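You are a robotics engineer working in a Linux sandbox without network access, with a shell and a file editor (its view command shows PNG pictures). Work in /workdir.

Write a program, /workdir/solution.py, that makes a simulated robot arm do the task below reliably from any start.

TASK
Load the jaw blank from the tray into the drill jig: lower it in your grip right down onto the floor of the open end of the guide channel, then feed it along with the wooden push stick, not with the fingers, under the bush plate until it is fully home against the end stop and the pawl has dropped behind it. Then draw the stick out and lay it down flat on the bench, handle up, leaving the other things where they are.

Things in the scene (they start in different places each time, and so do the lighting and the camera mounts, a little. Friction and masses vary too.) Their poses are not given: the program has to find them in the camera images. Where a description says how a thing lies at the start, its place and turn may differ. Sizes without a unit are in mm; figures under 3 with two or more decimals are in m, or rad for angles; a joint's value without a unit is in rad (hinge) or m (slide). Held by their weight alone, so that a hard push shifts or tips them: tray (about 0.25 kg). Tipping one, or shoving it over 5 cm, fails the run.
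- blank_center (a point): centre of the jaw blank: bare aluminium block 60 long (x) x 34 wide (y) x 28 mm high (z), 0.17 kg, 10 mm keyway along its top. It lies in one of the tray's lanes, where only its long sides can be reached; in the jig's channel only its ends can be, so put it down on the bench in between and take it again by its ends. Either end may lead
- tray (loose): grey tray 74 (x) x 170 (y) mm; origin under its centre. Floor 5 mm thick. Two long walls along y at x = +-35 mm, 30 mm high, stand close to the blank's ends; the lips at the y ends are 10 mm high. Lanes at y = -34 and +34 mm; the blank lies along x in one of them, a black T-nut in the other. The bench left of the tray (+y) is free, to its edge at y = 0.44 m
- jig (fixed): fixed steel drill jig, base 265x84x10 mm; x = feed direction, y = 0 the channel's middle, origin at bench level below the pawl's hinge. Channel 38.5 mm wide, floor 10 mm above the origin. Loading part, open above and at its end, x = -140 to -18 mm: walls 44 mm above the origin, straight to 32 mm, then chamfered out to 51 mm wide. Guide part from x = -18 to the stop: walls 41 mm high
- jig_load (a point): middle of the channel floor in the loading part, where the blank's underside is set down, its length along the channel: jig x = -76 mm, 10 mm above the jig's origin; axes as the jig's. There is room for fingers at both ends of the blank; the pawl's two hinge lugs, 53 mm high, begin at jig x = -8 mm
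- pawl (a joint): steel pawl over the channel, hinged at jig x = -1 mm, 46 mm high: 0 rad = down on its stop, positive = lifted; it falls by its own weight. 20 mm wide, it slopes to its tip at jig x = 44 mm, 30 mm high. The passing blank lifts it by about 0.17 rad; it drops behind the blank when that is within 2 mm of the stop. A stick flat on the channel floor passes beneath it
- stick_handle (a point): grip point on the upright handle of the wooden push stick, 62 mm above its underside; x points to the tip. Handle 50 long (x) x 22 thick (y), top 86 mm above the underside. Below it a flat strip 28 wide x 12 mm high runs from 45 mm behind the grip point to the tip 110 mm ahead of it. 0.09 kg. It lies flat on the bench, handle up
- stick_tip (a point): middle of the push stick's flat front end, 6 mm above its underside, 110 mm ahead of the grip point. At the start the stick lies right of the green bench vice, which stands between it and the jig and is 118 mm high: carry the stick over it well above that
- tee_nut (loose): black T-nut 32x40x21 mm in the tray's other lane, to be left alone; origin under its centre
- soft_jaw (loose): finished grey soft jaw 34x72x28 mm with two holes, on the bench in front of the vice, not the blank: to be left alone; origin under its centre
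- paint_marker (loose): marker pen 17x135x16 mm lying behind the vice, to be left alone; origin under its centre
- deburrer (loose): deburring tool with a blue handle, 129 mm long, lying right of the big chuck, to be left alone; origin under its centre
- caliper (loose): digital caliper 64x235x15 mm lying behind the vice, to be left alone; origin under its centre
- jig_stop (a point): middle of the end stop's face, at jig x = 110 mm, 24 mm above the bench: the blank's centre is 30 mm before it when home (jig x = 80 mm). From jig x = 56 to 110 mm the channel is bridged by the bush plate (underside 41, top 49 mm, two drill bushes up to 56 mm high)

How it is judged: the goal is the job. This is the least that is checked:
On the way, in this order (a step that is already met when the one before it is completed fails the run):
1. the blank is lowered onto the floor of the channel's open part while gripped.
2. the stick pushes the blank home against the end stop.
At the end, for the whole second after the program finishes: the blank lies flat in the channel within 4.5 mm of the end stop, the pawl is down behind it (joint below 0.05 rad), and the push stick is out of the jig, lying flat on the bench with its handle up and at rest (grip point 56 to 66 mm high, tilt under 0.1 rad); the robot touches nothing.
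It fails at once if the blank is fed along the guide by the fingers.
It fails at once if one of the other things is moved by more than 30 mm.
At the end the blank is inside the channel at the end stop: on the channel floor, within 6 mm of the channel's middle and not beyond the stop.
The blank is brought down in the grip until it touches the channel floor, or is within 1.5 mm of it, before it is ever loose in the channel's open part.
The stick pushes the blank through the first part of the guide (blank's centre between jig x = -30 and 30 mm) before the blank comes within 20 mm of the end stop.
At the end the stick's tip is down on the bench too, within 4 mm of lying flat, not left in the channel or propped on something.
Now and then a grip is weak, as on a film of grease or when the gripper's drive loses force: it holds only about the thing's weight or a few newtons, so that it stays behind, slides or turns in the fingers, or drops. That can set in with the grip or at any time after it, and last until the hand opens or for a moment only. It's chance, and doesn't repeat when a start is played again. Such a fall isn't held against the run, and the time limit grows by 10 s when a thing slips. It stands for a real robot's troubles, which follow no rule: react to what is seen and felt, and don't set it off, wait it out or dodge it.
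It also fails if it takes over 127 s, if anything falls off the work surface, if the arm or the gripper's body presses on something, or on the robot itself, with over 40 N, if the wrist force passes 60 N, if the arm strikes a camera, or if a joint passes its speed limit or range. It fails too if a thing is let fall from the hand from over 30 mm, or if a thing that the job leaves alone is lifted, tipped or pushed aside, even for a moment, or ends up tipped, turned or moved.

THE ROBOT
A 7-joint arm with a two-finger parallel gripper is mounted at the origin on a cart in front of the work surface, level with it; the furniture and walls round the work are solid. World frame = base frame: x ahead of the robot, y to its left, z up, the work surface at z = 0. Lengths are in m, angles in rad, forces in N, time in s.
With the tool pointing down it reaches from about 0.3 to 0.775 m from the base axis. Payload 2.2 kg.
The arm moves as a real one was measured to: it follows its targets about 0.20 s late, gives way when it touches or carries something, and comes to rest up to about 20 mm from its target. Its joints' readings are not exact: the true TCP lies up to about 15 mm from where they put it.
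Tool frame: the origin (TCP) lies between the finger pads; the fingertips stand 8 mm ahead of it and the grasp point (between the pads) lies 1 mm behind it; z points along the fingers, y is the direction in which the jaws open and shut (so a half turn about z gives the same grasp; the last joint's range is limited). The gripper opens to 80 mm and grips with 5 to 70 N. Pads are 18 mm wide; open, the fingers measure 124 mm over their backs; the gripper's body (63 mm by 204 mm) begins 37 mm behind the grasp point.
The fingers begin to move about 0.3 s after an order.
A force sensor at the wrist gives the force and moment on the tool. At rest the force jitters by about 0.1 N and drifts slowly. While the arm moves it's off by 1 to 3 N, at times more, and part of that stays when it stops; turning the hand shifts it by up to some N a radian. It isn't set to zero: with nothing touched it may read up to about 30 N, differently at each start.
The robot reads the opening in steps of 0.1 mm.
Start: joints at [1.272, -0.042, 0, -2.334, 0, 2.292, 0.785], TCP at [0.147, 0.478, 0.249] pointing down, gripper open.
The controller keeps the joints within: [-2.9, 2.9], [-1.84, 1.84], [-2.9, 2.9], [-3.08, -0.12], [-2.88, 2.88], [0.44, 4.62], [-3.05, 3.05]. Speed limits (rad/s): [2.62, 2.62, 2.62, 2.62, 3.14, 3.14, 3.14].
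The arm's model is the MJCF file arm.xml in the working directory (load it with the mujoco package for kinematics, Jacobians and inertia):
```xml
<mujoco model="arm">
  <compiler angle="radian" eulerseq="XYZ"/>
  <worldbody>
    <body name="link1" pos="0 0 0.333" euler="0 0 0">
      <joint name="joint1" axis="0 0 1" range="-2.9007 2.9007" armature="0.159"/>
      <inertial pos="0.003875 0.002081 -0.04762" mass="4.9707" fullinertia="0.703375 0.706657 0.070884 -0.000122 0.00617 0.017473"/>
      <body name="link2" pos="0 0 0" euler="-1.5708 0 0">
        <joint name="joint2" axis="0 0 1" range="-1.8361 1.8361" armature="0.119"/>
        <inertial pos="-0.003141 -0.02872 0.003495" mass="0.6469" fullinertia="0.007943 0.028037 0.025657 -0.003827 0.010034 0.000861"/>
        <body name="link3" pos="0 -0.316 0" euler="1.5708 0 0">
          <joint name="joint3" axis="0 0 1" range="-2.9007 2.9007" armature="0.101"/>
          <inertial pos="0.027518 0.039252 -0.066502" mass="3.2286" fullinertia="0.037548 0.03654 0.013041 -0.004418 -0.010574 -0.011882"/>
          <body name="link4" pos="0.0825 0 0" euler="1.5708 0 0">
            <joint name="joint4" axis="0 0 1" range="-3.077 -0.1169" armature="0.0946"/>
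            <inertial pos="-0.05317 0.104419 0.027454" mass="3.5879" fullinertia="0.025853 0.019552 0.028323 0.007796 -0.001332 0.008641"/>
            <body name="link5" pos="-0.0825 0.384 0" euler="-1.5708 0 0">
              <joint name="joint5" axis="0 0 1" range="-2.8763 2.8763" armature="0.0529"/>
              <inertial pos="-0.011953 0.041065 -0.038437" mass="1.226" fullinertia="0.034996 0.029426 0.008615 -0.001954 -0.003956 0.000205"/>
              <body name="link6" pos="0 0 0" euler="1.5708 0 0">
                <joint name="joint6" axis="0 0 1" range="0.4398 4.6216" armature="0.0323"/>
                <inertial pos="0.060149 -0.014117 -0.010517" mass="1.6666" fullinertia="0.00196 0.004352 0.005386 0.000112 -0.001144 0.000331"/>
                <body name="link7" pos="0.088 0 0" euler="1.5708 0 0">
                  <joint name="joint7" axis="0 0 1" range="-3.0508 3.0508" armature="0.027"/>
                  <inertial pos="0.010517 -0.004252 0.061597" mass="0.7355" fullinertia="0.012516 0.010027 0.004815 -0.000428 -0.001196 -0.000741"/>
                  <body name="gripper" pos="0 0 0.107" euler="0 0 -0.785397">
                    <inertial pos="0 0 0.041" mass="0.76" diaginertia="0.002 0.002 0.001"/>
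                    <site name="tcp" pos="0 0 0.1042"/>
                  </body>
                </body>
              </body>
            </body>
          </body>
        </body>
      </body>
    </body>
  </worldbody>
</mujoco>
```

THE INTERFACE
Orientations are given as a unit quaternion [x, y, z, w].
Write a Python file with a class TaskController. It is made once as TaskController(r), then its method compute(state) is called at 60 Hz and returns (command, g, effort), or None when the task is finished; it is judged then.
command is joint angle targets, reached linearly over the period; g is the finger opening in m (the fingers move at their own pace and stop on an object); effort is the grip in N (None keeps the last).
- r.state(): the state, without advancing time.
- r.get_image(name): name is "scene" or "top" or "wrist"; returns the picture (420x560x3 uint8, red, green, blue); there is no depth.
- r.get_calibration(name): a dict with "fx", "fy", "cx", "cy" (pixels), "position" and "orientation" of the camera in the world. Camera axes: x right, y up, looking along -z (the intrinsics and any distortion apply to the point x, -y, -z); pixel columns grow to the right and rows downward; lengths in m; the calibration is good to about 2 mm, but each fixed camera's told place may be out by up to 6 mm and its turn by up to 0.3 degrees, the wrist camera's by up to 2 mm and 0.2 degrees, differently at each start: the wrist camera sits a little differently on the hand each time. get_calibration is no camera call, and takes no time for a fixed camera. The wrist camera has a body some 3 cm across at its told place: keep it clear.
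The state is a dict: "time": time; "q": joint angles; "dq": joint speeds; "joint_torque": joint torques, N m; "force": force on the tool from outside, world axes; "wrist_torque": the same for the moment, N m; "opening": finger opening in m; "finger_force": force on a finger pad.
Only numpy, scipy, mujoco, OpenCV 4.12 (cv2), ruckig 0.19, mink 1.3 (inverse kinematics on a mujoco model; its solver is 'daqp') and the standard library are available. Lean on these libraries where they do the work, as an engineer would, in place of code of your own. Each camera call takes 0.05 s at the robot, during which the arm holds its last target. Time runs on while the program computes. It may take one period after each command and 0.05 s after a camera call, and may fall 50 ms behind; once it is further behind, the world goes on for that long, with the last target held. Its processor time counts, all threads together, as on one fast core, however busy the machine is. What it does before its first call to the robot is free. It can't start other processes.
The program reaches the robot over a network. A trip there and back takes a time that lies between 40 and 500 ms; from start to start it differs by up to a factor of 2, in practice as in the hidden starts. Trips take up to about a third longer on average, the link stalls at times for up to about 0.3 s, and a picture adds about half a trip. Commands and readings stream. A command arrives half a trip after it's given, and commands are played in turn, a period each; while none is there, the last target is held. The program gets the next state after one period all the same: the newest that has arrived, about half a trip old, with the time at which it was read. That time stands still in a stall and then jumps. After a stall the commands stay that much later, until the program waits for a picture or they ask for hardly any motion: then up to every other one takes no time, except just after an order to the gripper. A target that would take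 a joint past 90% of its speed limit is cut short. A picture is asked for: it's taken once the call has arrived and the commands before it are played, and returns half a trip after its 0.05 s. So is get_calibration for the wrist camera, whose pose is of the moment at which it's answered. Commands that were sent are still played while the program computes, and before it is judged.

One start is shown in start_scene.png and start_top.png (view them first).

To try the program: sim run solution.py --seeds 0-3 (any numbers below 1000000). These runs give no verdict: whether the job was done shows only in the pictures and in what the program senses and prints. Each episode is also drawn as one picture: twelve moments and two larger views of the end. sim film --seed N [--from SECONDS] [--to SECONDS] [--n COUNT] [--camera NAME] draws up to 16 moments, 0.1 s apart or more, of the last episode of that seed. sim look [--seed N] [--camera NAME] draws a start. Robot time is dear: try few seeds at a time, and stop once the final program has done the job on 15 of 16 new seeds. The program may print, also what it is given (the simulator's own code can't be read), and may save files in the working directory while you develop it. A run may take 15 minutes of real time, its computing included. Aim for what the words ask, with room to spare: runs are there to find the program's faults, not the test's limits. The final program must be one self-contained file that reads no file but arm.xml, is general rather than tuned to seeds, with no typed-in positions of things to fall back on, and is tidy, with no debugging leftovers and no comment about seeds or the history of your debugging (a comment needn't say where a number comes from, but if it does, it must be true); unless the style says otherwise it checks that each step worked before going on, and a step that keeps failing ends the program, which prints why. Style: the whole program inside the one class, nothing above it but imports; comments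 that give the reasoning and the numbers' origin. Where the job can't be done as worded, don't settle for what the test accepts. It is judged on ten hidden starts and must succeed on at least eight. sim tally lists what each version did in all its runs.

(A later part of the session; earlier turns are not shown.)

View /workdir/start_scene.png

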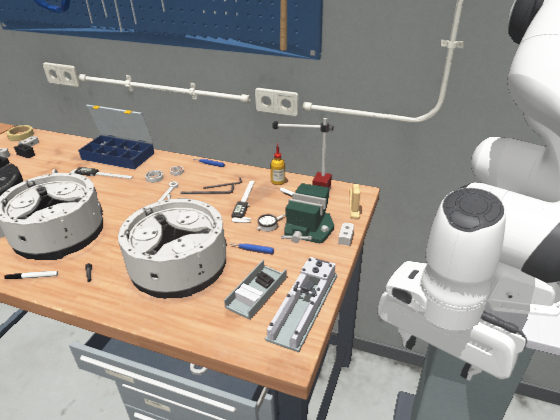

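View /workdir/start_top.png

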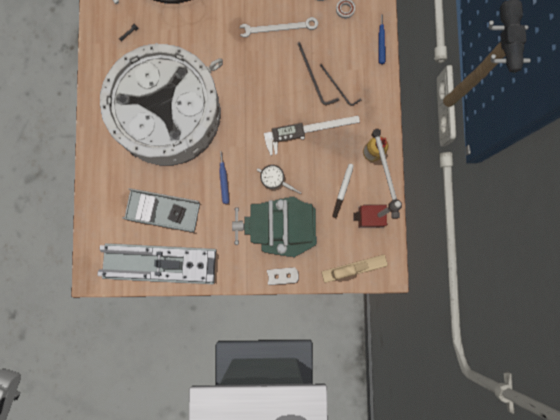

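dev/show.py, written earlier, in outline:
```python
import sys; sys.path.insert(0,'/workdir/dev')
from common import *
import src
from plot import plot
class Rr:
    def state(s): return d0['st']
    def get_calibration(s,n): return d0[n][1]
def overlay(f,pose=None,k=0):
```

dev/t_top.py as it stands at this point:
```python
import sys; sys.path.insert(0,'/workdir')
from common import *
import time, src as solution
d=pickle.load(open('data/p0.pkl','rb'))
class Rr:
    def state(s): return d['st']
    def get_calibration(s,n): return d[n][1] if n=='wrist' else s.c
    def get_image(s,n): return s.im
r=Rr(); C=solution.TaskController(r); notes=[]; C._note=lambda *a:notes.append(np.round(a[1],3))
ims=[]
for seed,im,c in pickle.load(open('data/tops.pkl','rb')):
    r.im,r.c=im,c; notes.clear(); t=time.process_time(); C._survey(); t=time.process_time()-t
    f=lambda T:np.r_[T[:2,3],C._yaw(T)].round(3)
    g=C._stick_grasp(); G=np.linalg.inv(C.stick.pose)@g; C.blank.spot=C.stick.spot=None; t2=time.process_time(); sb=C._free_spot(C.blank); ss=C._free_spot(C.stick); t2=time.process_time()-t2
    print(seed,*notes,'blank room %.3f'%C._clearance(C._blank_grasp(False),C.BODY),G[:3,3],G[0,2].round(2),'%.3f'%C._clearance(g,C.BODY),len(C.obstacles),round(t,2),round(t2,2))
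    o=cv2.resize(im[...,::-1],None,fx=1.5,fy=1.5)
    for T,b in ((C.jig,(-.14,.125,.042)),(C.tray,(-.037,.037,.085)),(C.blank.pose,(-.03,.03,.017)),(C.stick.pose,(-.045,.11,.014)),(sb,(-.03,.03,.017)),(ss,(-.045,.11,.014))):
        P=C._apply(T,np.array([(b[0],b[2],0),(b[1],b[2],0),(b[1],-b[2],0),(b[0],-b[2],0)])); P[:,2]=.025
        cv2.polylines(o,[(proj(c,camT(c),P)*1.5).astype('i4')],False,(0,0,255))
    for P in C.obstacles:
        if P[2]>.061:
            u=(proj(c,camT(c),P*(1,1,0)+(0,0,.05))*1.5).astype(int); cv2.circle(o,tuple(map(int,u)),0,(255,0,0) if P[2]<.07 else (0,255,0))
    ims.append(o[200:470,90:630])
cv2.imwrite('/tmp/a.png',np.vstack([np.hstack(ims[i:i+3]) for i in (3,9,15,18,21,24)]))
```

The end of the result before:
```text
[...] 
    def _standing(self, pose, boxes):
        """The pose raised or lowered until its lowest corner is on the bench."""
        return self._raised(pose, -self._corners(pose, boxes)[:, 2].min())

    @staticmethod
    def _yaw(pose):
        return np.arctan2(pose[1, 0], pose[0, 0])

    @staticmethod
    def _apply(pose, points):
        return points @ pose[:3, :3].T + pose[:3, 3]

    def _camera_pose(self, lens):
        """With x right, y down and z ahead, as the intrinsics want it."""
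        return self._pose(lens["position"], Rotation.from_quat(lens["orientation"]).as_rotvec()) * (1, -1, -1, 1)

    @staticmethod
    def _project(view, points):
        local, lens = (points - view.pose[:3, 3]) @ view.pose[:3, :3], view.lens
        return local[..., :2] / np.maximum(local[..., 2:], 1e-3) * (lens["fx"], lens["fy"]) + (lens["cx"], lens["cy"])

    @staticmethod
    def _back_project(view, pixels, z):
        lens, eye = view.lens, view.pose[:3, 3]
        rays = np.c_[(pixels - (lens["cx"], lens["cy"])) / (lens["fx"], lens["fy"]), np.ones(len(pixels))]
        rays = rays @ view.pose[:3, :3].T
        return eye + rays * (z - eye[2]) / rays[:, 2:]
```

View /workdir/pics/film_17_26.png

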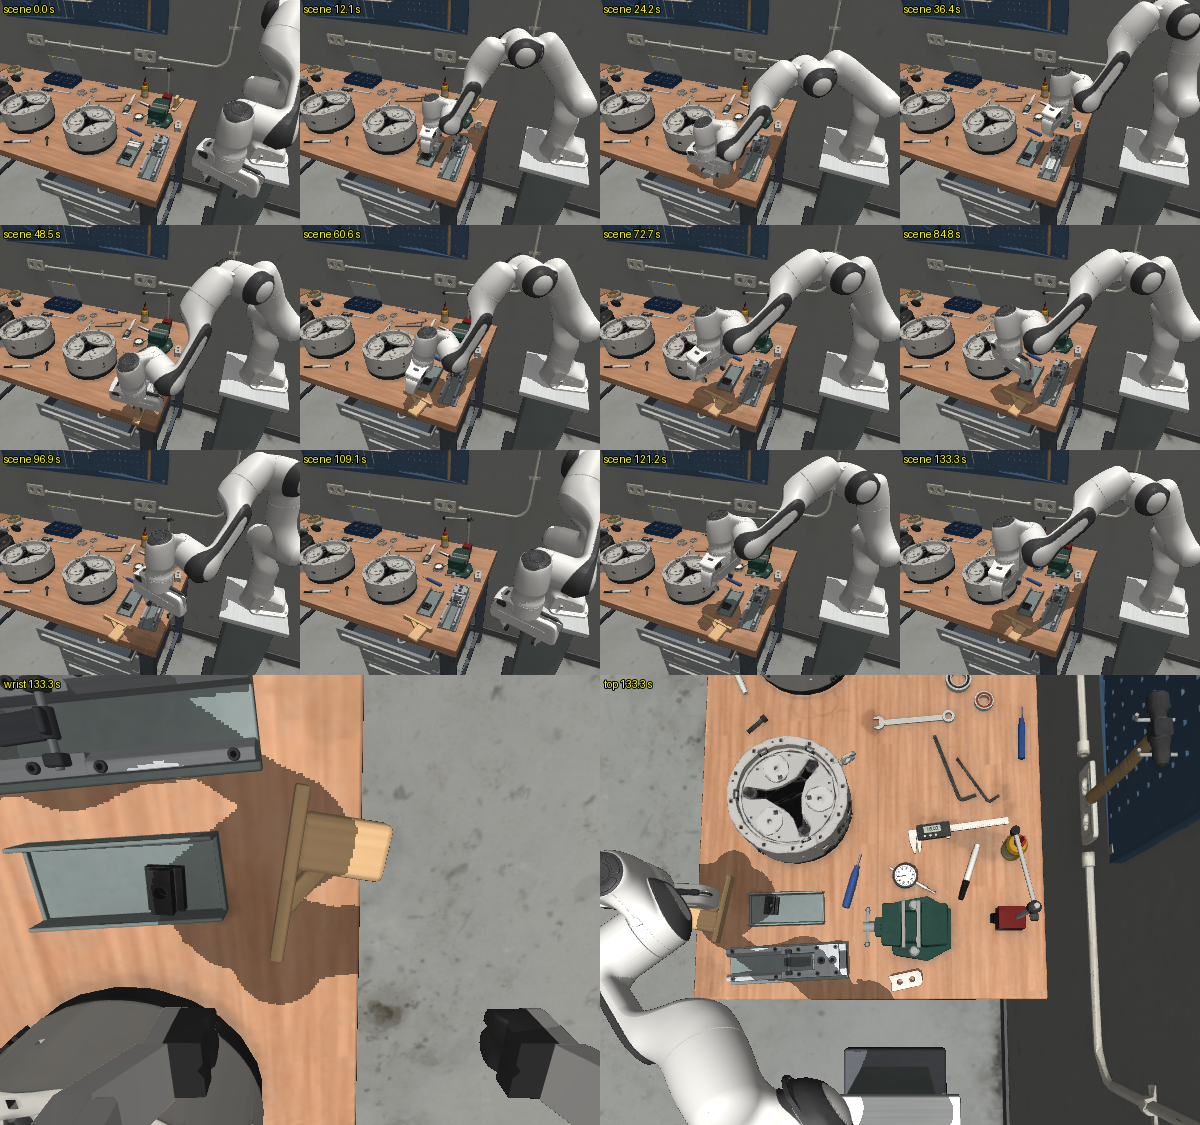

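```bash
cd /workdir; export OMP_NUM_THREADS=1 OPENBLAS_NUM_THREADS=1; cat > dev/t_r.py <<'E'
import sys; sys.path.insert(0,'/workdir/dev')
from show import *
from itertools import product
d=pickle.load(open('data/r_44363.pkl','rb'))
C.jig,C.tray,C.obstacles=d['jig'],d['tray'],d['obstacles']
for n in d['notes']: print(round(n[0],1),n[1])
f=[f for f in d['fits'] if f['name']=='stick' and len(f['views'])==2][1]
th=C.stick; th.pose=f['out'][1]; print(th.pose)
for (axis, width), side, angle in product(enumerate(th.widths), (1, -1), np.arange(-12, 12) * np.pi / 12):
    jaw = side * np.eye(3)[axis]
    ahead = np.cos(angle) * np.eye(3)[axis - 1] + np.sin(angle) * np.eye(3)[axis - 2]
    grip = C._pose(th.grip_point - 0.004 * ahead)
    grip[:3, :3] = np.c_[np.cross(jaw, ahead), jaw, ahead]
    pick = th.pose @ grip
    if not C._upright_enough(pick,.95): continue
    pl=C._placements(th,grip,width)
    print(axis,side,ahead.round(2),'lean %.2f'%np.arccos(-pick[2,2]),'room %.3f'%C._hand_room(pick,width),C._reachable(pick),[(round(m,3),C._reachable(s@grip)) for m,s in pl])
E
python dev/t_r.py
```

```text
0.1 ['jig', 0.8902]
0.1 ['tray', 0.9035]
0.1 ['stick', 0.5705]
0.1 ['dial stand', 0.7831]
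6.7 ['jig fit', 0.0549, [10, 10], array([  3.4097,   6.9756, -15.8755,   1.1621,  -1.1023,  -0.3976,  -0.3393,   0.667 ,   0.0514])]
9.0 ['locate', 'blank', 0.9119, array([0.5669, 0.1952, 0.019 ]), -3.1267]
12.2 ['grip', 'blank', 0.0338, 49.9991]
12.8 ['spot', array([0.5972, 0.385 , 0.014 ]), 0.0457]
15.1 ['in hand', 'blank', 0.9362, array([-0.4877,  0.0173,  0.0622]), array([ 0.0018, -0.0167,  0.0019])]
17.3 ['down', 2.4429, 0.0008]
21.6 ['locate', 'blank', 0.9438, array([0.5979, 0.3839, 0.0138]), -3.1415]
24.5 ['grip', 'blank', 0.0597, 49.9953]
27.9 ['in hand', 'blank', 0.7899, array([ 0.0253,  0.0687, -0.4066]), array([-0.0011, -0.0157,  0.0001])]
31.9 ['down', 2.979, -0.0004]
34.8 ['locate', 'blank', 0.8744, array([0.4404, 0.2907, 0.0238]), -1.5236]
38.4 ['locate', 'stick', 0.8886, array([ 0.4687, -0.2316, -0.0001]), -1.6861]
41.8 ['grip', 'stick', 0.0217, 49.9064]
46.8 ['in hand', 'stick', 0.9076, array([-0.0758, -0.1723, -0.0944]), array([-0.0036,  0.0004,  0.0086])]
53.8 ['in hand', 'stick', 0.8471, array([21.893 ,  0.3148, -0.9522]), array([ 0.0032, -0.0248, -0.0021])]
53.8 ['push', 0.466, 0.0389]
56.1 ['in hand', 'stick', 0.9638, array([ 2.4365, -0.0266,  0.7992]), array([ 0.0005,  0.0272, -0.0045])]
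56.1 ['push', 4.8275, 0.0501]
56.1 ['spot', array([0.5472, 0.355 , 0.    ]), 0.0514]
64.0 ['locate', 'stick', 0.362, array([0.5335, 0.382 , 0.    ]), -0.1178]
73.5 ['hunt', 'stick', 0.8173, array([0.5535, 0.4015, 0.025 ]), array([0.5329, 0.3754, 0.0134]), array([-0.1975, -0.0162, -1.6167])]
78.4 ['locate', 'stick', 0.4026, array([0.5445, 0.3872, 0.0001]), -0.1997]
87.3 ['hunt', 'stick', 0.8097, array([0.5535, 0.4018, 0.025 ]), array([0.533 , 0.3753, 0.0134]), array([-0.197 , -0.0167, -1.6191])]
92.3 ['locate', 'stick', 0.4257, array([0.5364, 0.3889, 0.    ]), -0.1997]
101.3 ['hunt', 'stick', 0.8153, array([0.5537, 0.4016, 0.025 ]), array([0.5329, 0.3752, 0.0131]), array([-0.1967, -0.0184, -1.6121])]
106.1 ['locate', 'stick', 0.4271, array([0.5361, 0.3889, 0.    ]), -0.2003]
115.2 ['hunt', 'stick', 0.8183, array([0.5536, 0.4017, 0.025 ]), array([0.533 , 0.3752, 0.0131]), array([-0.1968, -0.0173, -1.6133])]
120.0 ['locate', 'stick', 0.415, array([0.5383, 0.3884, 0.    ]), -0.1995]
128.9 ['hunt', 'stick', 0.8215, array([0.5537, 0.4015, 0.025 ]), array([0.533 , 0.3753, 0.0134]), array([-0.1973, -0.0167, -1.6178])]
[[ 0.9804  0.0068  0.1968  0.5329]
 [-0.1962 -0.0482  0.9794  0.3754]
 [ 0.0162 -0.9988 -0.0459  0.0134]
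 [ 0.      0.      0.      1.    ]]
0 1 [0.   0.71 0.71] lean 0.74 room -0.001 True []
0 1 [0.   0.87 0.5 ] lean 0.48 room 0.001 True []
0 1 [0.   0.97 0.26] lean 0.22 room 0.003 True []
0 1 [0. 1. 0.] lean 0.05 room 0.004 True []
0 1 [ 0.    0.97 -0.26] lean 0.31 room 0.002 True []
0 1 [ 0.    0.87 -0.5 ] lean 0.57 room 0.000 False [(np.float64(0.018), np.True_), (np.float64(0.018), np.False_)]
0 1 [ 0.    0.71 -0.71] lean 0.83 room -0.006 False [(np.float64(0.022), np.True_), (np.float64(0.022), np.False_)]
0 -1 [0.   0.71 0.71] lean 0.74 room -0.007 True []
0 -1 [0.   0.87 0.5 ] lean 0.48 room 0.001 True []
0 -1 [0.   0.97 0.26] lean 0.22 room 0.003 True []
0 -1 [0. 1. 0.] lean 0.05 room 0.004 False []
0 -1 [ 0.    0.97 -0.26] lean 0.31 room 0.002 False []
0 -1 [ 0.    0.87 -0.5 ] lean 0.57 room 0.000 False [(np.float64(0.018), np.True_), (np.float64(0.018), np.False_)]
0 -1 [ 0.    0.71 -0.71] lean 0.83 room -0.001 False [(np.float64(0.022), np.True_), (np.float64(0.022), np.True_)]
```

```bash
cd /workdir; export OMP_NUM_THREADS=1 OPENBLAS_NUM_THREADS=1; sed -i 's/C._blank_grasp(False)/C._blank_grasp(C.blank.pose,False)/' dev/t_top.py; python dev/t_top.py
```

```bash
cd /workdir; sim run dev/run.py --seeds 101-104 2>&1 | cut -c1-170
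```

```text
1 0.908 0.908 0.916 0.816 [0.528 0.355 0.014] [0.528 0.325 0.   ] blank room 0.002 [0.008 0.    0.057] 0.0 0.014 4312 1.5 0.21
2 0.886 0.904 0.903 0.786 [0.628 0.385 0.014] [0.538 0.385 0.   ] blank room 0.009 [ 0.    -0.     0.057] 0.0 0.030 4188 1.38 0.08
3 0.887 0.916 0.873 0.771 [0.546 0.345 0.014] [0.546 0.315 0.   ] blank room 0.009 [-0.007  0.     0.06 ] 0.2 0.019 4302 1.26 0.23
4 0.86 0.879 0.874 0.785 [0.514 0.375 0.014] [0.514 0.345 0.   ] blank room 0.009 [ 0.008 -0.     0.057] 0.0 0.021 4286 1.42 0.16
5 0.884 0.907 0.704 0.778 [0.528 0.335 0.014] [0.528 0.305 0.   ] blank room 0.009 [0.013 0.    0.073] -0.3 0.010 4364 1.6 0.26
6 0.893 0.874 0.738 0.756 [0.626 0.415 0.014] [0.646 0.405 0.   ] blank room 0.009 [-0.007  0.     0.06 ] 0.2 0.004 4222 1.57 0.04
10 0.888 0.912 0.777 0.751 [0.568 0.345 0.014] [0.568 0.335 0.   ] blank room 0.009 [0.008 0.    0.057] 0.0 0.030 4144 1.64 0.24
11 0.834 0.874 0.896 0.772 [0.588 0.375 0.014] [0.548 0.355 0.   ] blank room 0.009 [0.008 0.    0.057] 0.0 0.029 4316 1.5 0.17
12 0.846 0.889 0.878 0.789 [0.568 0.375 0.014] [0.528 0.355 0.   ] blank room 0.009 [ 0.008 -0.     0.057] 0.0 0.027 4350 1.52 0.17
13 0.888 0.902 0.529 0.779 [0.62  0.385 0.014] [0.51  0.385 0.   ] blank room 0.009 [0.008 0.    0.057] 0.0 0.027 4146 1.61 0.1
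14 0.849 0.853 0.89 0.762 [0.634 0.395 0.014] [0.544 0.395 0.   ] blank room 0.009 [ 0.008 -0.     0.057] 0.0 0.030 4314 1.58 0.08
15 0.845 0.875 0.661 0.792 [0.51  0.345 0.014] [0.51  0.315 0.   ] blank room -0.011 [0.008 0.    0.057] 0.0 0.015 4606 1.57 0.23
16 0.867 0.878 0.9 0.78 [0.536 0.375 0.014] [0.536 0.335 0.   ] blank room 0.009 [0.008 0.    0.057] 0.0 0.027 4390 1.54 0.2
17 0.856 0.883 0.803 0.786 [0.564 0.375 0.014] [0.564 0.335 0.   ] blank room 0.009 [-0.007  0.     0.058] 0.0 0.015 4246 1.41 0.18
18 0.873 0.889 0.593 0.771 [0.612 0.385 0.014] [0.522 0.385 0.   ] blank room 0.009 [ 0.008 -0.     0.057] 0.0 0.030 4262 1.51 0.09
19 0.854 0.869 0.866 0.777 [0.644 0.405 0.014] [0.554 0.405 0.   ] blank room 0.009 [0.008 0.    0.057] 0.0 0.029 4038 1.49 0.06
20 0.87 0.873 0.864 0.79 [0.512 0.355 0.014] [0.512 0.325 0.   ] blank room 0.009 [-0.007  0.     0.06 ] 0.2 0.004 6214 1.53 0.26
21 0.857 0.887 0.886 0.805 [0.58  0.405 0.014] [0.56  0.385 0.   ] blank room 0.009 [0.008 0.    0.057] 0.0 0.013 4104 1.54 0.11
22 0.868 0.89 0.853 0.805 [0.502 0.355 0.014] [0.502 0.315 0.   ] blank room -0.003 [0.008 0.    0.057] 0.0 0.030 4464 1.55 0.24
23 0.893 0.899 0.88 0.797 [0.514 0.365 0.014] [0.514 0.325 0.   ] blank room 0.006 [0.008 0.    0.057] 0.0 0.016 4034 1.47 0.17
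24 0.895 0.9 0.848 0.757 [0.528 0.365 0.014] [0.528 0.325 0.   ] blank room 0.009 [0.013 0.    0.064] 0.0 0.013 4422 1.42 0.21
25 0.823 0.856 0.72 0.799 [0.54  0.375 0.014] [0.52  0.345 0.   ] blank room 0.009 [0.008 0.    0.057] 0.0 0.030 4084 1.42 0.15
26 0.871 0.873 0.584 0.766 [0.56  0.385 0.014] [0.53  0.365 0.   ] blank room 0.009 [-0.007  0.     0.06 ] 0.2 0.005 4194 1.45 0.15
27 0.871 0.872 0.857 0.811 [0.616 0.395 0.014] [0.586 0.395 0.   ] blank room 0.009 [-0.007  0.     0.06 ] 0.2 0.004 4374 1.47 0.08
28 0.854 0.855 0.879 0.763 [0.548 0.405 0.014] [0.548 0.385 0.   ] blank room 0.009 [-0.007 -0.     0.058] 0.0 0.021 4408 1.49 0.11
29 0.896 0.929 0.75 0.805 [0.512 0.365 0.014] [0.512 0.335 0.   ] blank room 0.009 [ 0.008 -0.     0.057] 0.0 0.030 4366 1.41 0.19
30 0.864 0.869 0.893 0.782 [0.528 0.335 0.014] [0.528 0.295 0.   ] blank room -0.022 [-0.007  0.     0.058] 0.0 0.028 4388 1.36 0.25
31 0.846 0.865 0.771 0.798 [0.53  0.375 0.014] [0.53  0.335 0.   ] blank room 0.009 [0.008 0.    0.057] 0.0 0.030 4398 1.43 0.18
32 0.838 0.88 0.839 0.804 [0.528 0.345 0.014] [0.528 0.315 0.   ] blank room 0.009 [ 0.008 -0.     0.057] 0.0 0.016 4542 1.39 0.24
33 0.838 0.875 0.809 0.774 [0.558 0.365 0.014] [0.558 0.335 0.   ] blank room 0.009 [0.008 0.    0.057] 0.0 0.030 4438 1.43 0.2
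```

```text
seed 101: ran (70.65 s, 3.14 s of it while the program computed)
  peaks (forces smoothed over 0.04 s; joint_speed as a share of its limit): {'wrist_N': 7.28, 'joint_speed': 0.63}
  printed:
    7.2 jig fit 0.0372 [10, 10] [-1.224  0.933 -1.491  0.722 -0.248 -0.171 -0.202 -0.305 -0.203]
    9.8 locate blank 0.9551 [0.547 0.315 0.019] -3.0252
    13.2 grip blank 0.0338 49.998
    15.9 in hand blank 0.8916 [-1.529 -0.116 -0.472] [ 0.001 -0.017 -0.003]
    18.1 down 3.1076 0.0011
    22.7 locate blank 0.9276 [0.623 0.404 0.014] 3.1401
    25.8 grip blank 0.0597 49.9993
    29.3 in hand blank 0.8125 [ 0.103  0.004 -0.637] [-0.001 -0.008 -0.002]
    32.7 down 2.9048 -0.0005
    35.7 locate blank 0.7995 [0.418 0.251 0.024] -1.5467
    39.3 locate stick 0.9302 [ 0.415 -0.203 -0.   ] -1.3753
    43.0 grip stick 0.0217 49.9891
    48.0 in hand stick 0.9488 [-0.393 -0.143  0.68 ] [-0.003  0.004  0.   ]
    55.0 in hand stick 0.8983 [ 0.227 -0.142 -0.414] [-0.002  0.004  0.002]
    55.0 push 5.0131 0.0502
    60.1 in hand stick 0.9597 [0.118 0.056 0.128] [ 0.    -0.008 -0.001]
    62.4 down 2.2938 0.0006
    66.0 locate stick 0.9618 [ 0.654  0.395 -0.   ] 0.0006
    69.0 inspect 0.8097 -0.0004 0.527 0.3447
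    Done: the blank is 0.4 mm from the stop with the pawl down behind it, and the stick lies flat on the bench.
    saved /workdir/data/r_41907.pkl
seed 102: ran (78.54 s, 5.47 s of it while the program computed)
  peaks (forces smoothed over 0.04 s; joint_speed as a share of its limit): {'wrist_N': 7.36, 'joint_speed': 0.53}
  printed:
    7.0 jig fit 0.0405 [10, 10] [ 2.899 -4.414  4.323  0.988  1.75  -1.889 -0.83  -0.84  -0.313]
    9.4 locate blank 0.8093 [0.585 0.167 0.019] -3.0938
    12.8 grip blank 0.0338 49.9992
    15.9 in hand blank 0.779 [-0.076 -0.433 -0.366] [-0.    -0.016 -0.001]
    18.6 down 3.0148 0.0008
    23.0 locate blank 0.8655 [0.58  0.374 0.014] 3.1382
    26.0 grip blank 0.0597 49.9963
    29.3 in hand blank 0.6945 [-0.093 -0.298 -0.265] [-0.001 -0.013 -0.003]
    33.2 down 2.603 -0.0006
    36.2 locate blank 0.7702 [0.425 0.264 0.024] -1.6215
    39.7 locate stick 0.7968 [ 0.435 -0.192 -0.   ] -1.4354
    43.3 grip stick 0.0218 37.4893
    At 44 s the grip on the stick felt weak.
    47.4 locate stick 0.8056 [ 0.434 -0.192 -0.   ] -1.4323
    50.8 grip stick 0.0217 49.9587
    55.7 in hand stick 0.8514 [-0.803 -0.116  1.585] [-0.002  0.011  0.002]
    62.7 in hand stick 0.7107 [ 0.327 -0.236 -0.78 ] [-0.003  0.003  0.002]
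    62.7 push 5.0185 0.0501
    68.3 in hand stick 0.6824 [ 0.343 -0.069 -0.252] [-0.002 -0.009 -0.001]
    71.0 down 2.1984 -0.0003
    74.4 locate stick 0.8483 [ 0.549  0.325 -0.   ] 0.0088
    76.9 inspect 0.7893 -0.0003 0.6305 0.4153
    Done: the blank is 0.3 mm from the stop with the pawl down behind it, and the stick lies flat on the bench.
    WEAK stick 43.3-43.3 median 37.5 N
    saved /workdir/data/r_42102.pkl
seed 103: ran (67.24 s, 3.92 s of it while the program computed)
  peaks (forces smoothed over 0.04 s; joint_speed as a share of its limit): {'wrist_N': 6.61, 'joint_speed': 0.52}
  printed:
    6.5 jig fit 0.0465 [10, 9] [ 10.363  -0.433 -17.78   -0.048  -0.11   -0.773   0.066  -0.468  -0.175]
    8.7 locate blank 0.9059 [0.587 0.165 0.019] -3.1313
    11.8 grip blank 0.0338 50.0632
    14.8 in hand blank 0.9199 [-0.378 -0.131 -0.202] [ 0.002 -0.017  0.002]
    17.0 down 2.3159 -0.0004
    21.4 locate blank 0.8783 [0.596 0.364 0.014] 3.1406
    24.2 grip blank 0.0597 49.9967
    27.5 in hand blank 0.7629 [ 0.084 -0.042 -0.423] [-0.001 -0.008  0.   ]
    31.4 down 2.7085 -0.0004
    34.2 locate blank 0.8418 [0.437 0.271 0.024] -1.4859
    37.6 locate stick 0.8852 [ 0.429 -0.234 -0.   ] -1.6122
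    41.0 grip stick 0.0217 49.962
    46.0 in hand stick 0.9051 [-1.419  0.083  1.278] [-0.001  0.024  0.001]
    52.8 in hand stick 0.9402 [ 0.28  -0.138 -0.476] [-0.002  0.003 -0.001]
    52.8 push 3.9373 0.0504
    57.6 in hand stick 0.9098 [ 0.712 -0.19  -0.617] [-0.005 -0.02  -0.001]
    59.9 down 2.9439 0.0002
    63.3 locate stick 0.9214 [ 0.557  0.325 -0.   ] 0.0005
    65.7 inspect 0.764 -0.0005 0.6861 0.3909
    Done: the blank is 0.5 mm from the stop with the pawl down behind it, and the stick lies flat on the bench.
    WEAK blank 14.9-17.0 median 23.1 N
    saved /workdir/data/r_44336.pkl
seed 104: ran (68.16 s, 3.46 s of it while the program computed)
  peaks (forces smoothed over 0.04 s; joint_speed as a share of its limit): {'wrist_N': 7.33, 'joint_speed': 0.53}
  printed:
    6.8 jig fit 0.0416 [10, 10] [-0.062  8.976  0.974  1.38  -0.32  -0.18  -0.975 -0.693 -0.344]
    9.0 locate blank 0.8375 [0.599 0.166 0.019] -3.0916
    12.3 grip blank 0.0338 49.9987
    15.3 in hand blank 0.8477 [-0.333 -0.218 -0.005] [ 0.001 -0.011  0.001]
    17.5 down 2.7881 0.0007
    21.9 locate blank 0.8615 [0.637 0.384 0.014] 3.1408
    24.8 grip blank 0.0597 49.9926
    28.2 in hand blank 0.8117 [ 0.085 -0.15  -0.606] [-0.    -0.012 -0.001]
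    31.6 down 2.9113 -0.0002
    34.5 locate blank 0.813 [0.486 0.298 0.024] -1.5827
    38.1 locate stick 0.8799 [ 0.418 -0.222 -0.   ] -1.5083
    41.6 grip stick 0.0217 49.955
    46.7 in hand stick 0.9033 [-0.289 -0.295  0.625] [-0.002  0.004  0.005]
    53.6 in hand stick 0.8448 [ 0.104 -0.053 -0.07 ] [0.    0.007 0.002]
    53.6 push 4.5934 0.0503
    58.5 in hand stick 0.9027 [ 0.149 -0.006 -0.083] [-0.001 -0.008 -0.001]
    60.8 down 2.7262 0.0002
    64.1 locate stick 0.8666 [ 0.597  0.355 -0.   ] 0.0063
    66.5 inspect 0.7623 -0.0004 0.6217 0.3286
    Done: the blank is 0.4 mm from the stop with the pawl down behind it, and the stick lies flat on the bench.
    saved /workdir/data/r_48485.pkl
seed 101 drawn, picture: /workdir/pics/film_21_101.png
seed 102 drawn, picture: /workdir/pics/film_21_102.png
seed 103 drawn, picture: /workdir/pics/film_21_103.png
seed 104 drawn, picture: /workdir/pics/film_21_104.png
4 run
```

View /workdir/pics/film_21_101.png

View /tmp/a.png

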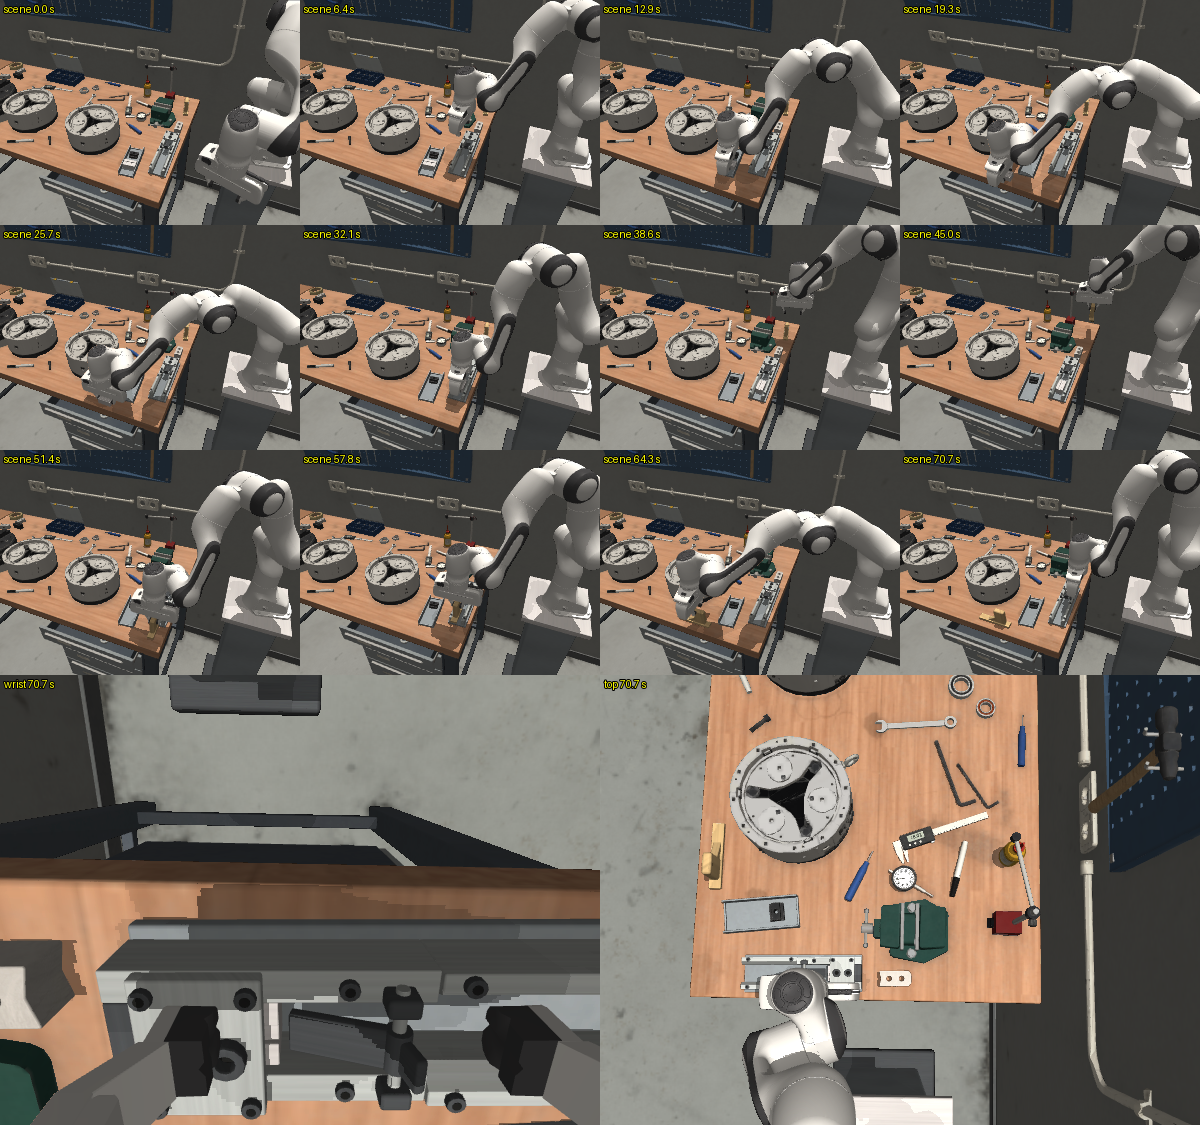

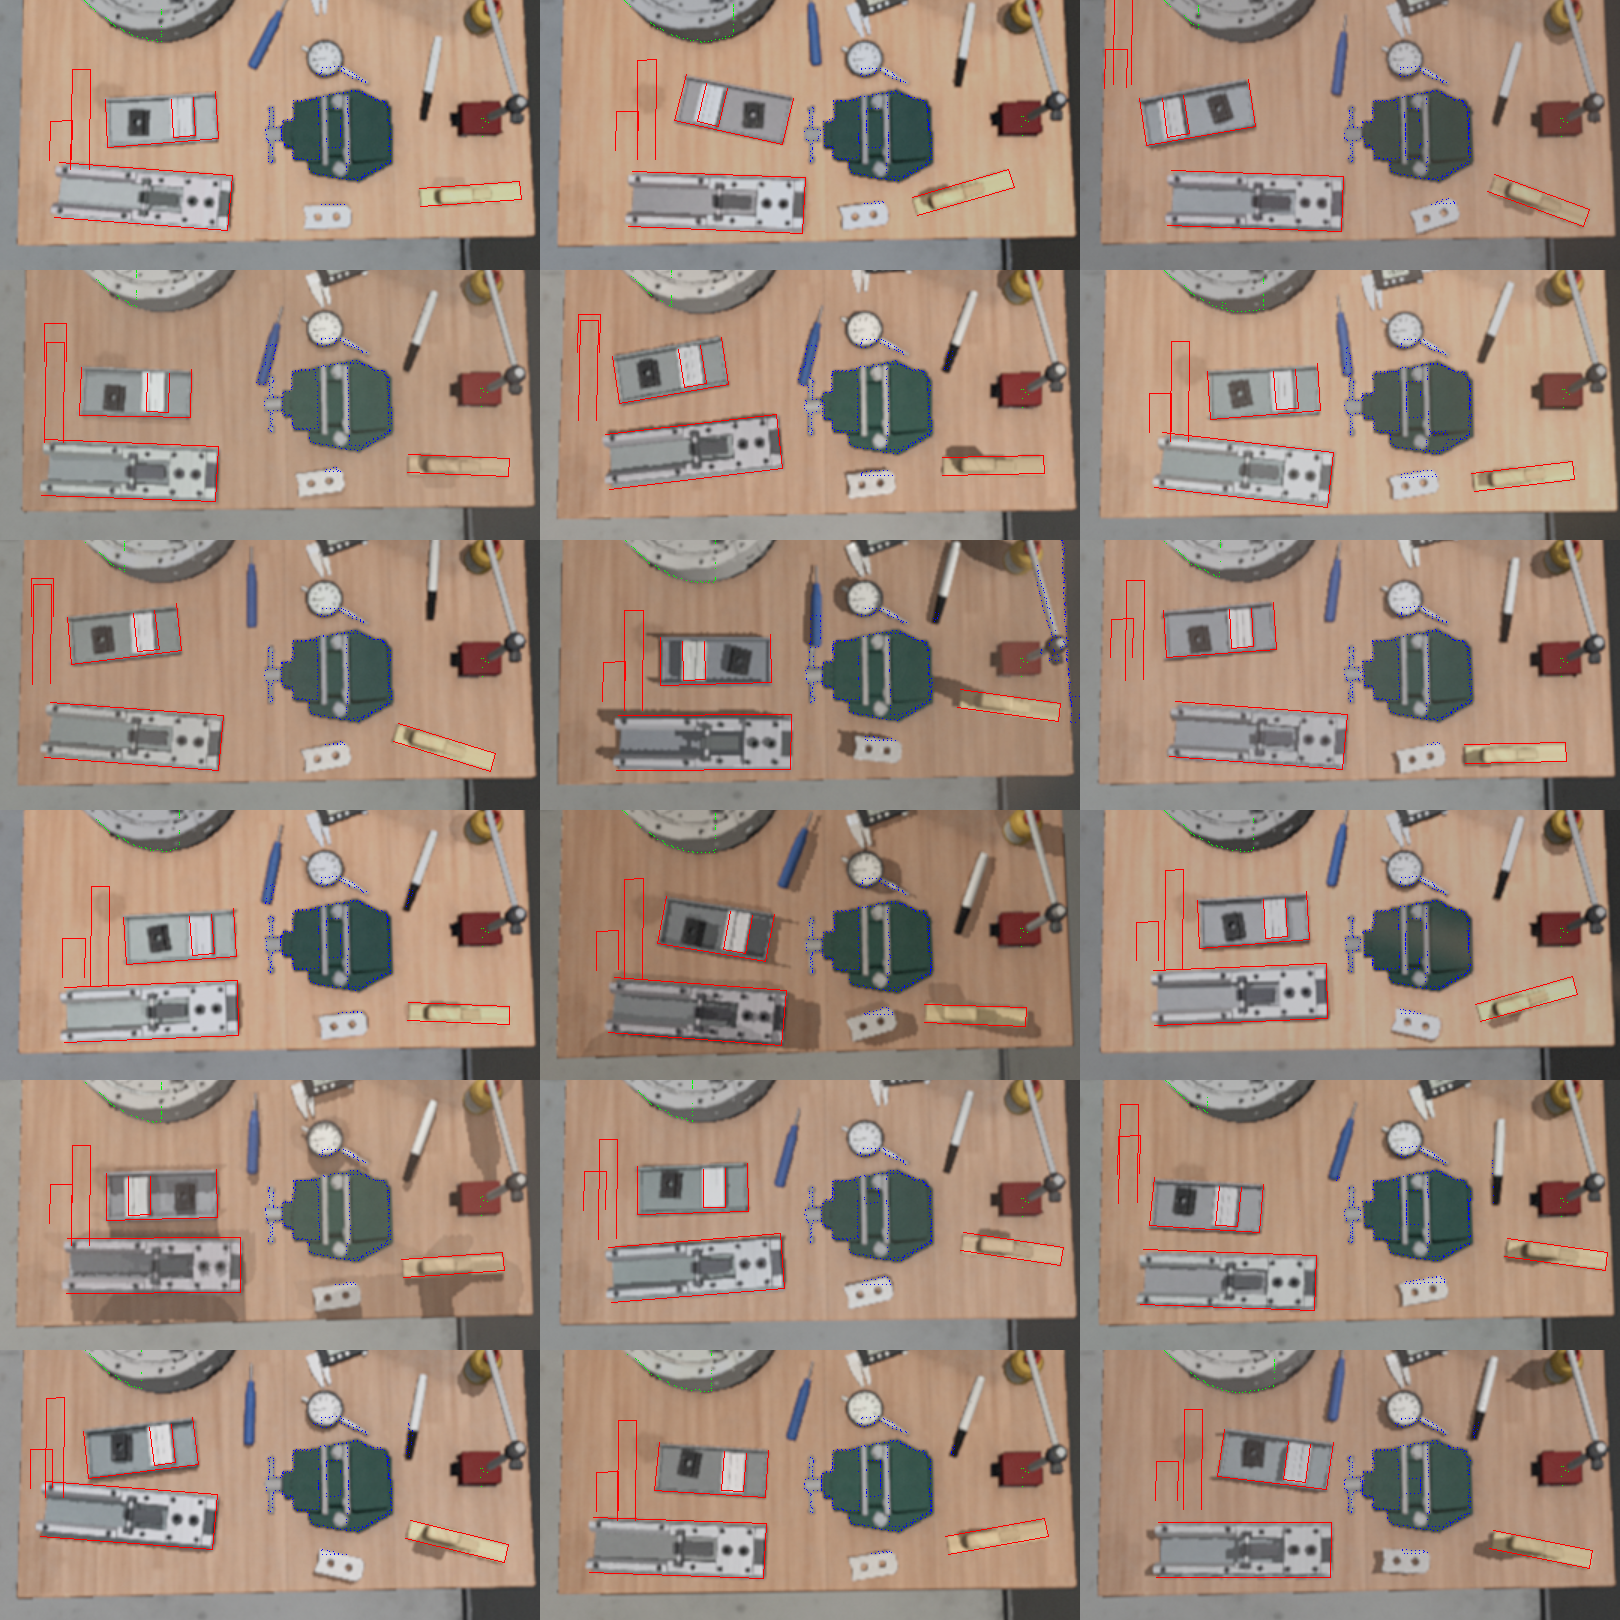

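```bash
cd /workdir; export OMP_NUM_THREADS=1 OPENBLAS_NUM_THREADS=1; cat dev/t_h.py; cat > dev/t_r2.py <<'E'
import sys,time; sys.path.insert(0,'/workdir/dev')
from show import *
from itertools import product
d=pickle.load(open('data/r_42155.pkl','rb'))
C.jig,C.tray,C.obstacles=d['jig'],d['tray'],d['obstacles']
for n in d['notes'][15:]: print(round(n[0],1),n[1])
ims=[]
for name,views,middle,over in d['hunts']:
    th=getattr(C,name); th.pose=np.eye(4)
    for v in views: C._analyse(v,th)
    t=time.process_time(); s,p=C._fit_any_way(th,views,middle,over); print(s,p[:3,3],Rotation.from_matrix(p[:3,:3]).as_euler('ZYX'),middle,time.process_time()-t)
    for k in (0,1): ims.append(overlay(dict(name=name,views=views,out=(s,p),jig=C.jig,tray=C.tray,t=0,cpu=0),k=k))
sheet(ims,'/tmp/a.png',2)
E
sed -i '2a from scipy.spatial.transform import Rotation' dev/t_r2.py; python dev/t_r2.py
```

View /tmp/a.png

```text
from show import *
import time
d=pickle.load(open('data/r_42450.pkl','rb')); C.jig,C.tray=d['jig'],d['tray']
fs=d['fits']; name,v1,mid,ov=d['hunts'][0]; v2=[f['view'] for f in fs if 52<f['t']<53][0]
vs=[C._analyse(v,C.blank) for v in (v1,v2)]; t=time.process_time(); sc,P=C._fit_any_way(C.blank,vs,mid,ov); print(sc,P,time.process_time()-t)
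for fn in sorted(glob.glob('data/old/r_*.pkl')):
    d=pickle.load(open(fn,'rb')); C.jig,C.tray=d['jig'],d['tray']; o=[]
    for f in d['fits']:
        th=getattr(C,f['name']); C.held=th if f['held'] else None; v=C._analyse(f['view'],th)
        if f['held']: sc,P=C._fit(th,[v],[f['out'][1]],np.zeros((1,3)),v.hand,(10,1,10,3,100,5))
        else:
            T=C._flattened(th,f['out'][1]); st=np.arange(-.012,.0121,.001); sh=np.array([(x,y,0) for x in st for y in st])
            sc,P=C._fit(th,[v],[T@C._pose(turn=(0,0,a)) for a in (-.08,-.04,0,.04,.08)],sh,C._pose(T[:3,3]),(10,10,.2,.5,.5,100))
        o.append('%s%s %.2f'%(f['name'][0],'H'*f['held'],sc))
    print(o)
37.1 ['locate', 'stick', 0.8038, array([ 0.4241, -0.2109, -0.0003]), -1.6075]
40.4 ['grip', 'stick', 0.0217, 49.9855]
48.6 ['locate', 'stick', 0.0, array([0.4155, 0.1449, 0.    ]), -2.0185]
57.0 ['hunt', 'stick', 0.5383, array([0.4149, 0.0314, 0.025 ]), array([0.4166, 0.0661, 0.014 ]), array([-1.5934, -0.2406,  0.0092])]
57.0 ['spot', array([0.544, 0.385, 0.   ]), 0.0487]
57.0 ['right', 0.0514, 0.05, array([ 0.4163,  0.0818,  0.0781, -0.0204, -0.0089, -0.2406]), array([0.544 , 0.385 , 0.066 , 1.5708, 0.    , 0.    ])]
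67.7 ['locate', 'stick', 0.5201, array([0.4184, 0.076 , 0.0001]), -1.5493]
76.2 ['hunt', 'stick', 0.7188, array([0.414 , 0.0325, 0.025 ]), array([0.4163, 0.077 , 0.0108]), array([-1.6004, -0.2392, -0.005 ])]
76.2 ['right', 0.0514, 0.05, array([ 0.4171,  0.0926,  0.075 , -0.0308,  0.0049, -0.2392]), array([0.544 , 0.385 , 0.066 , 1.5708, 0.    , 0.    ])]
84.1 ['grip', 'stick', 0.0498, 49.983]
89.5 ['in hand', 'stick', 0.7218, array([-0.8837, -0.1236,  0.4507]), array([-0.004 ,  0.0073,  0.0012])]
92.3 ['down', 2.9107, 0.0006]
96.6 ['locate', 'stick', 0.7871, array([ 0.5449,  0.3845, -0.    ]), -0.0027]
99.7 ['grip', 'stick', 0.0217, 49.9085]
103.1 ['in hand', 'stick', 0.8539, array([-0.7217,  0.0324,  0.8409]), array([-0.005 ,  0.0105,  0.0023])]
109.9 ['in hand', 'stick', 0.8038, array([ 0.3297, -0.1893, -0.6531]), array([-0.0027,  0.0025,  0.    ])]
109.9 ['push', 4.8732, 0.0504]
114.9 ['in hand', 'stick', 0.799, array([ 0.2017,  0.0004, -0.0538]), array([-0.0017, -0.0082, -0.0027])]
117.5 ['down', 2.3694, -0.0002]
120.6 ['locate', 'stick', 0.7801, array([ 0.544 ,  0.3846, -0.    ]), 0.0015]
123.0 ['inspect', 0.7864, -0.0006, 0.6865, 0.3468]
0.5382774 [0.4166 0.0661 0.014 ] [-1.5934 -0.2406  0.0092] [0.4149 0.0314 0.025 ] 2.083520298
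0.71878064 [0.4163 0.077  0.0108] [-1.6004 -0.2392 -0.005 ] [0.414  0.0325 0.025 ] 1.9553294670000003
```

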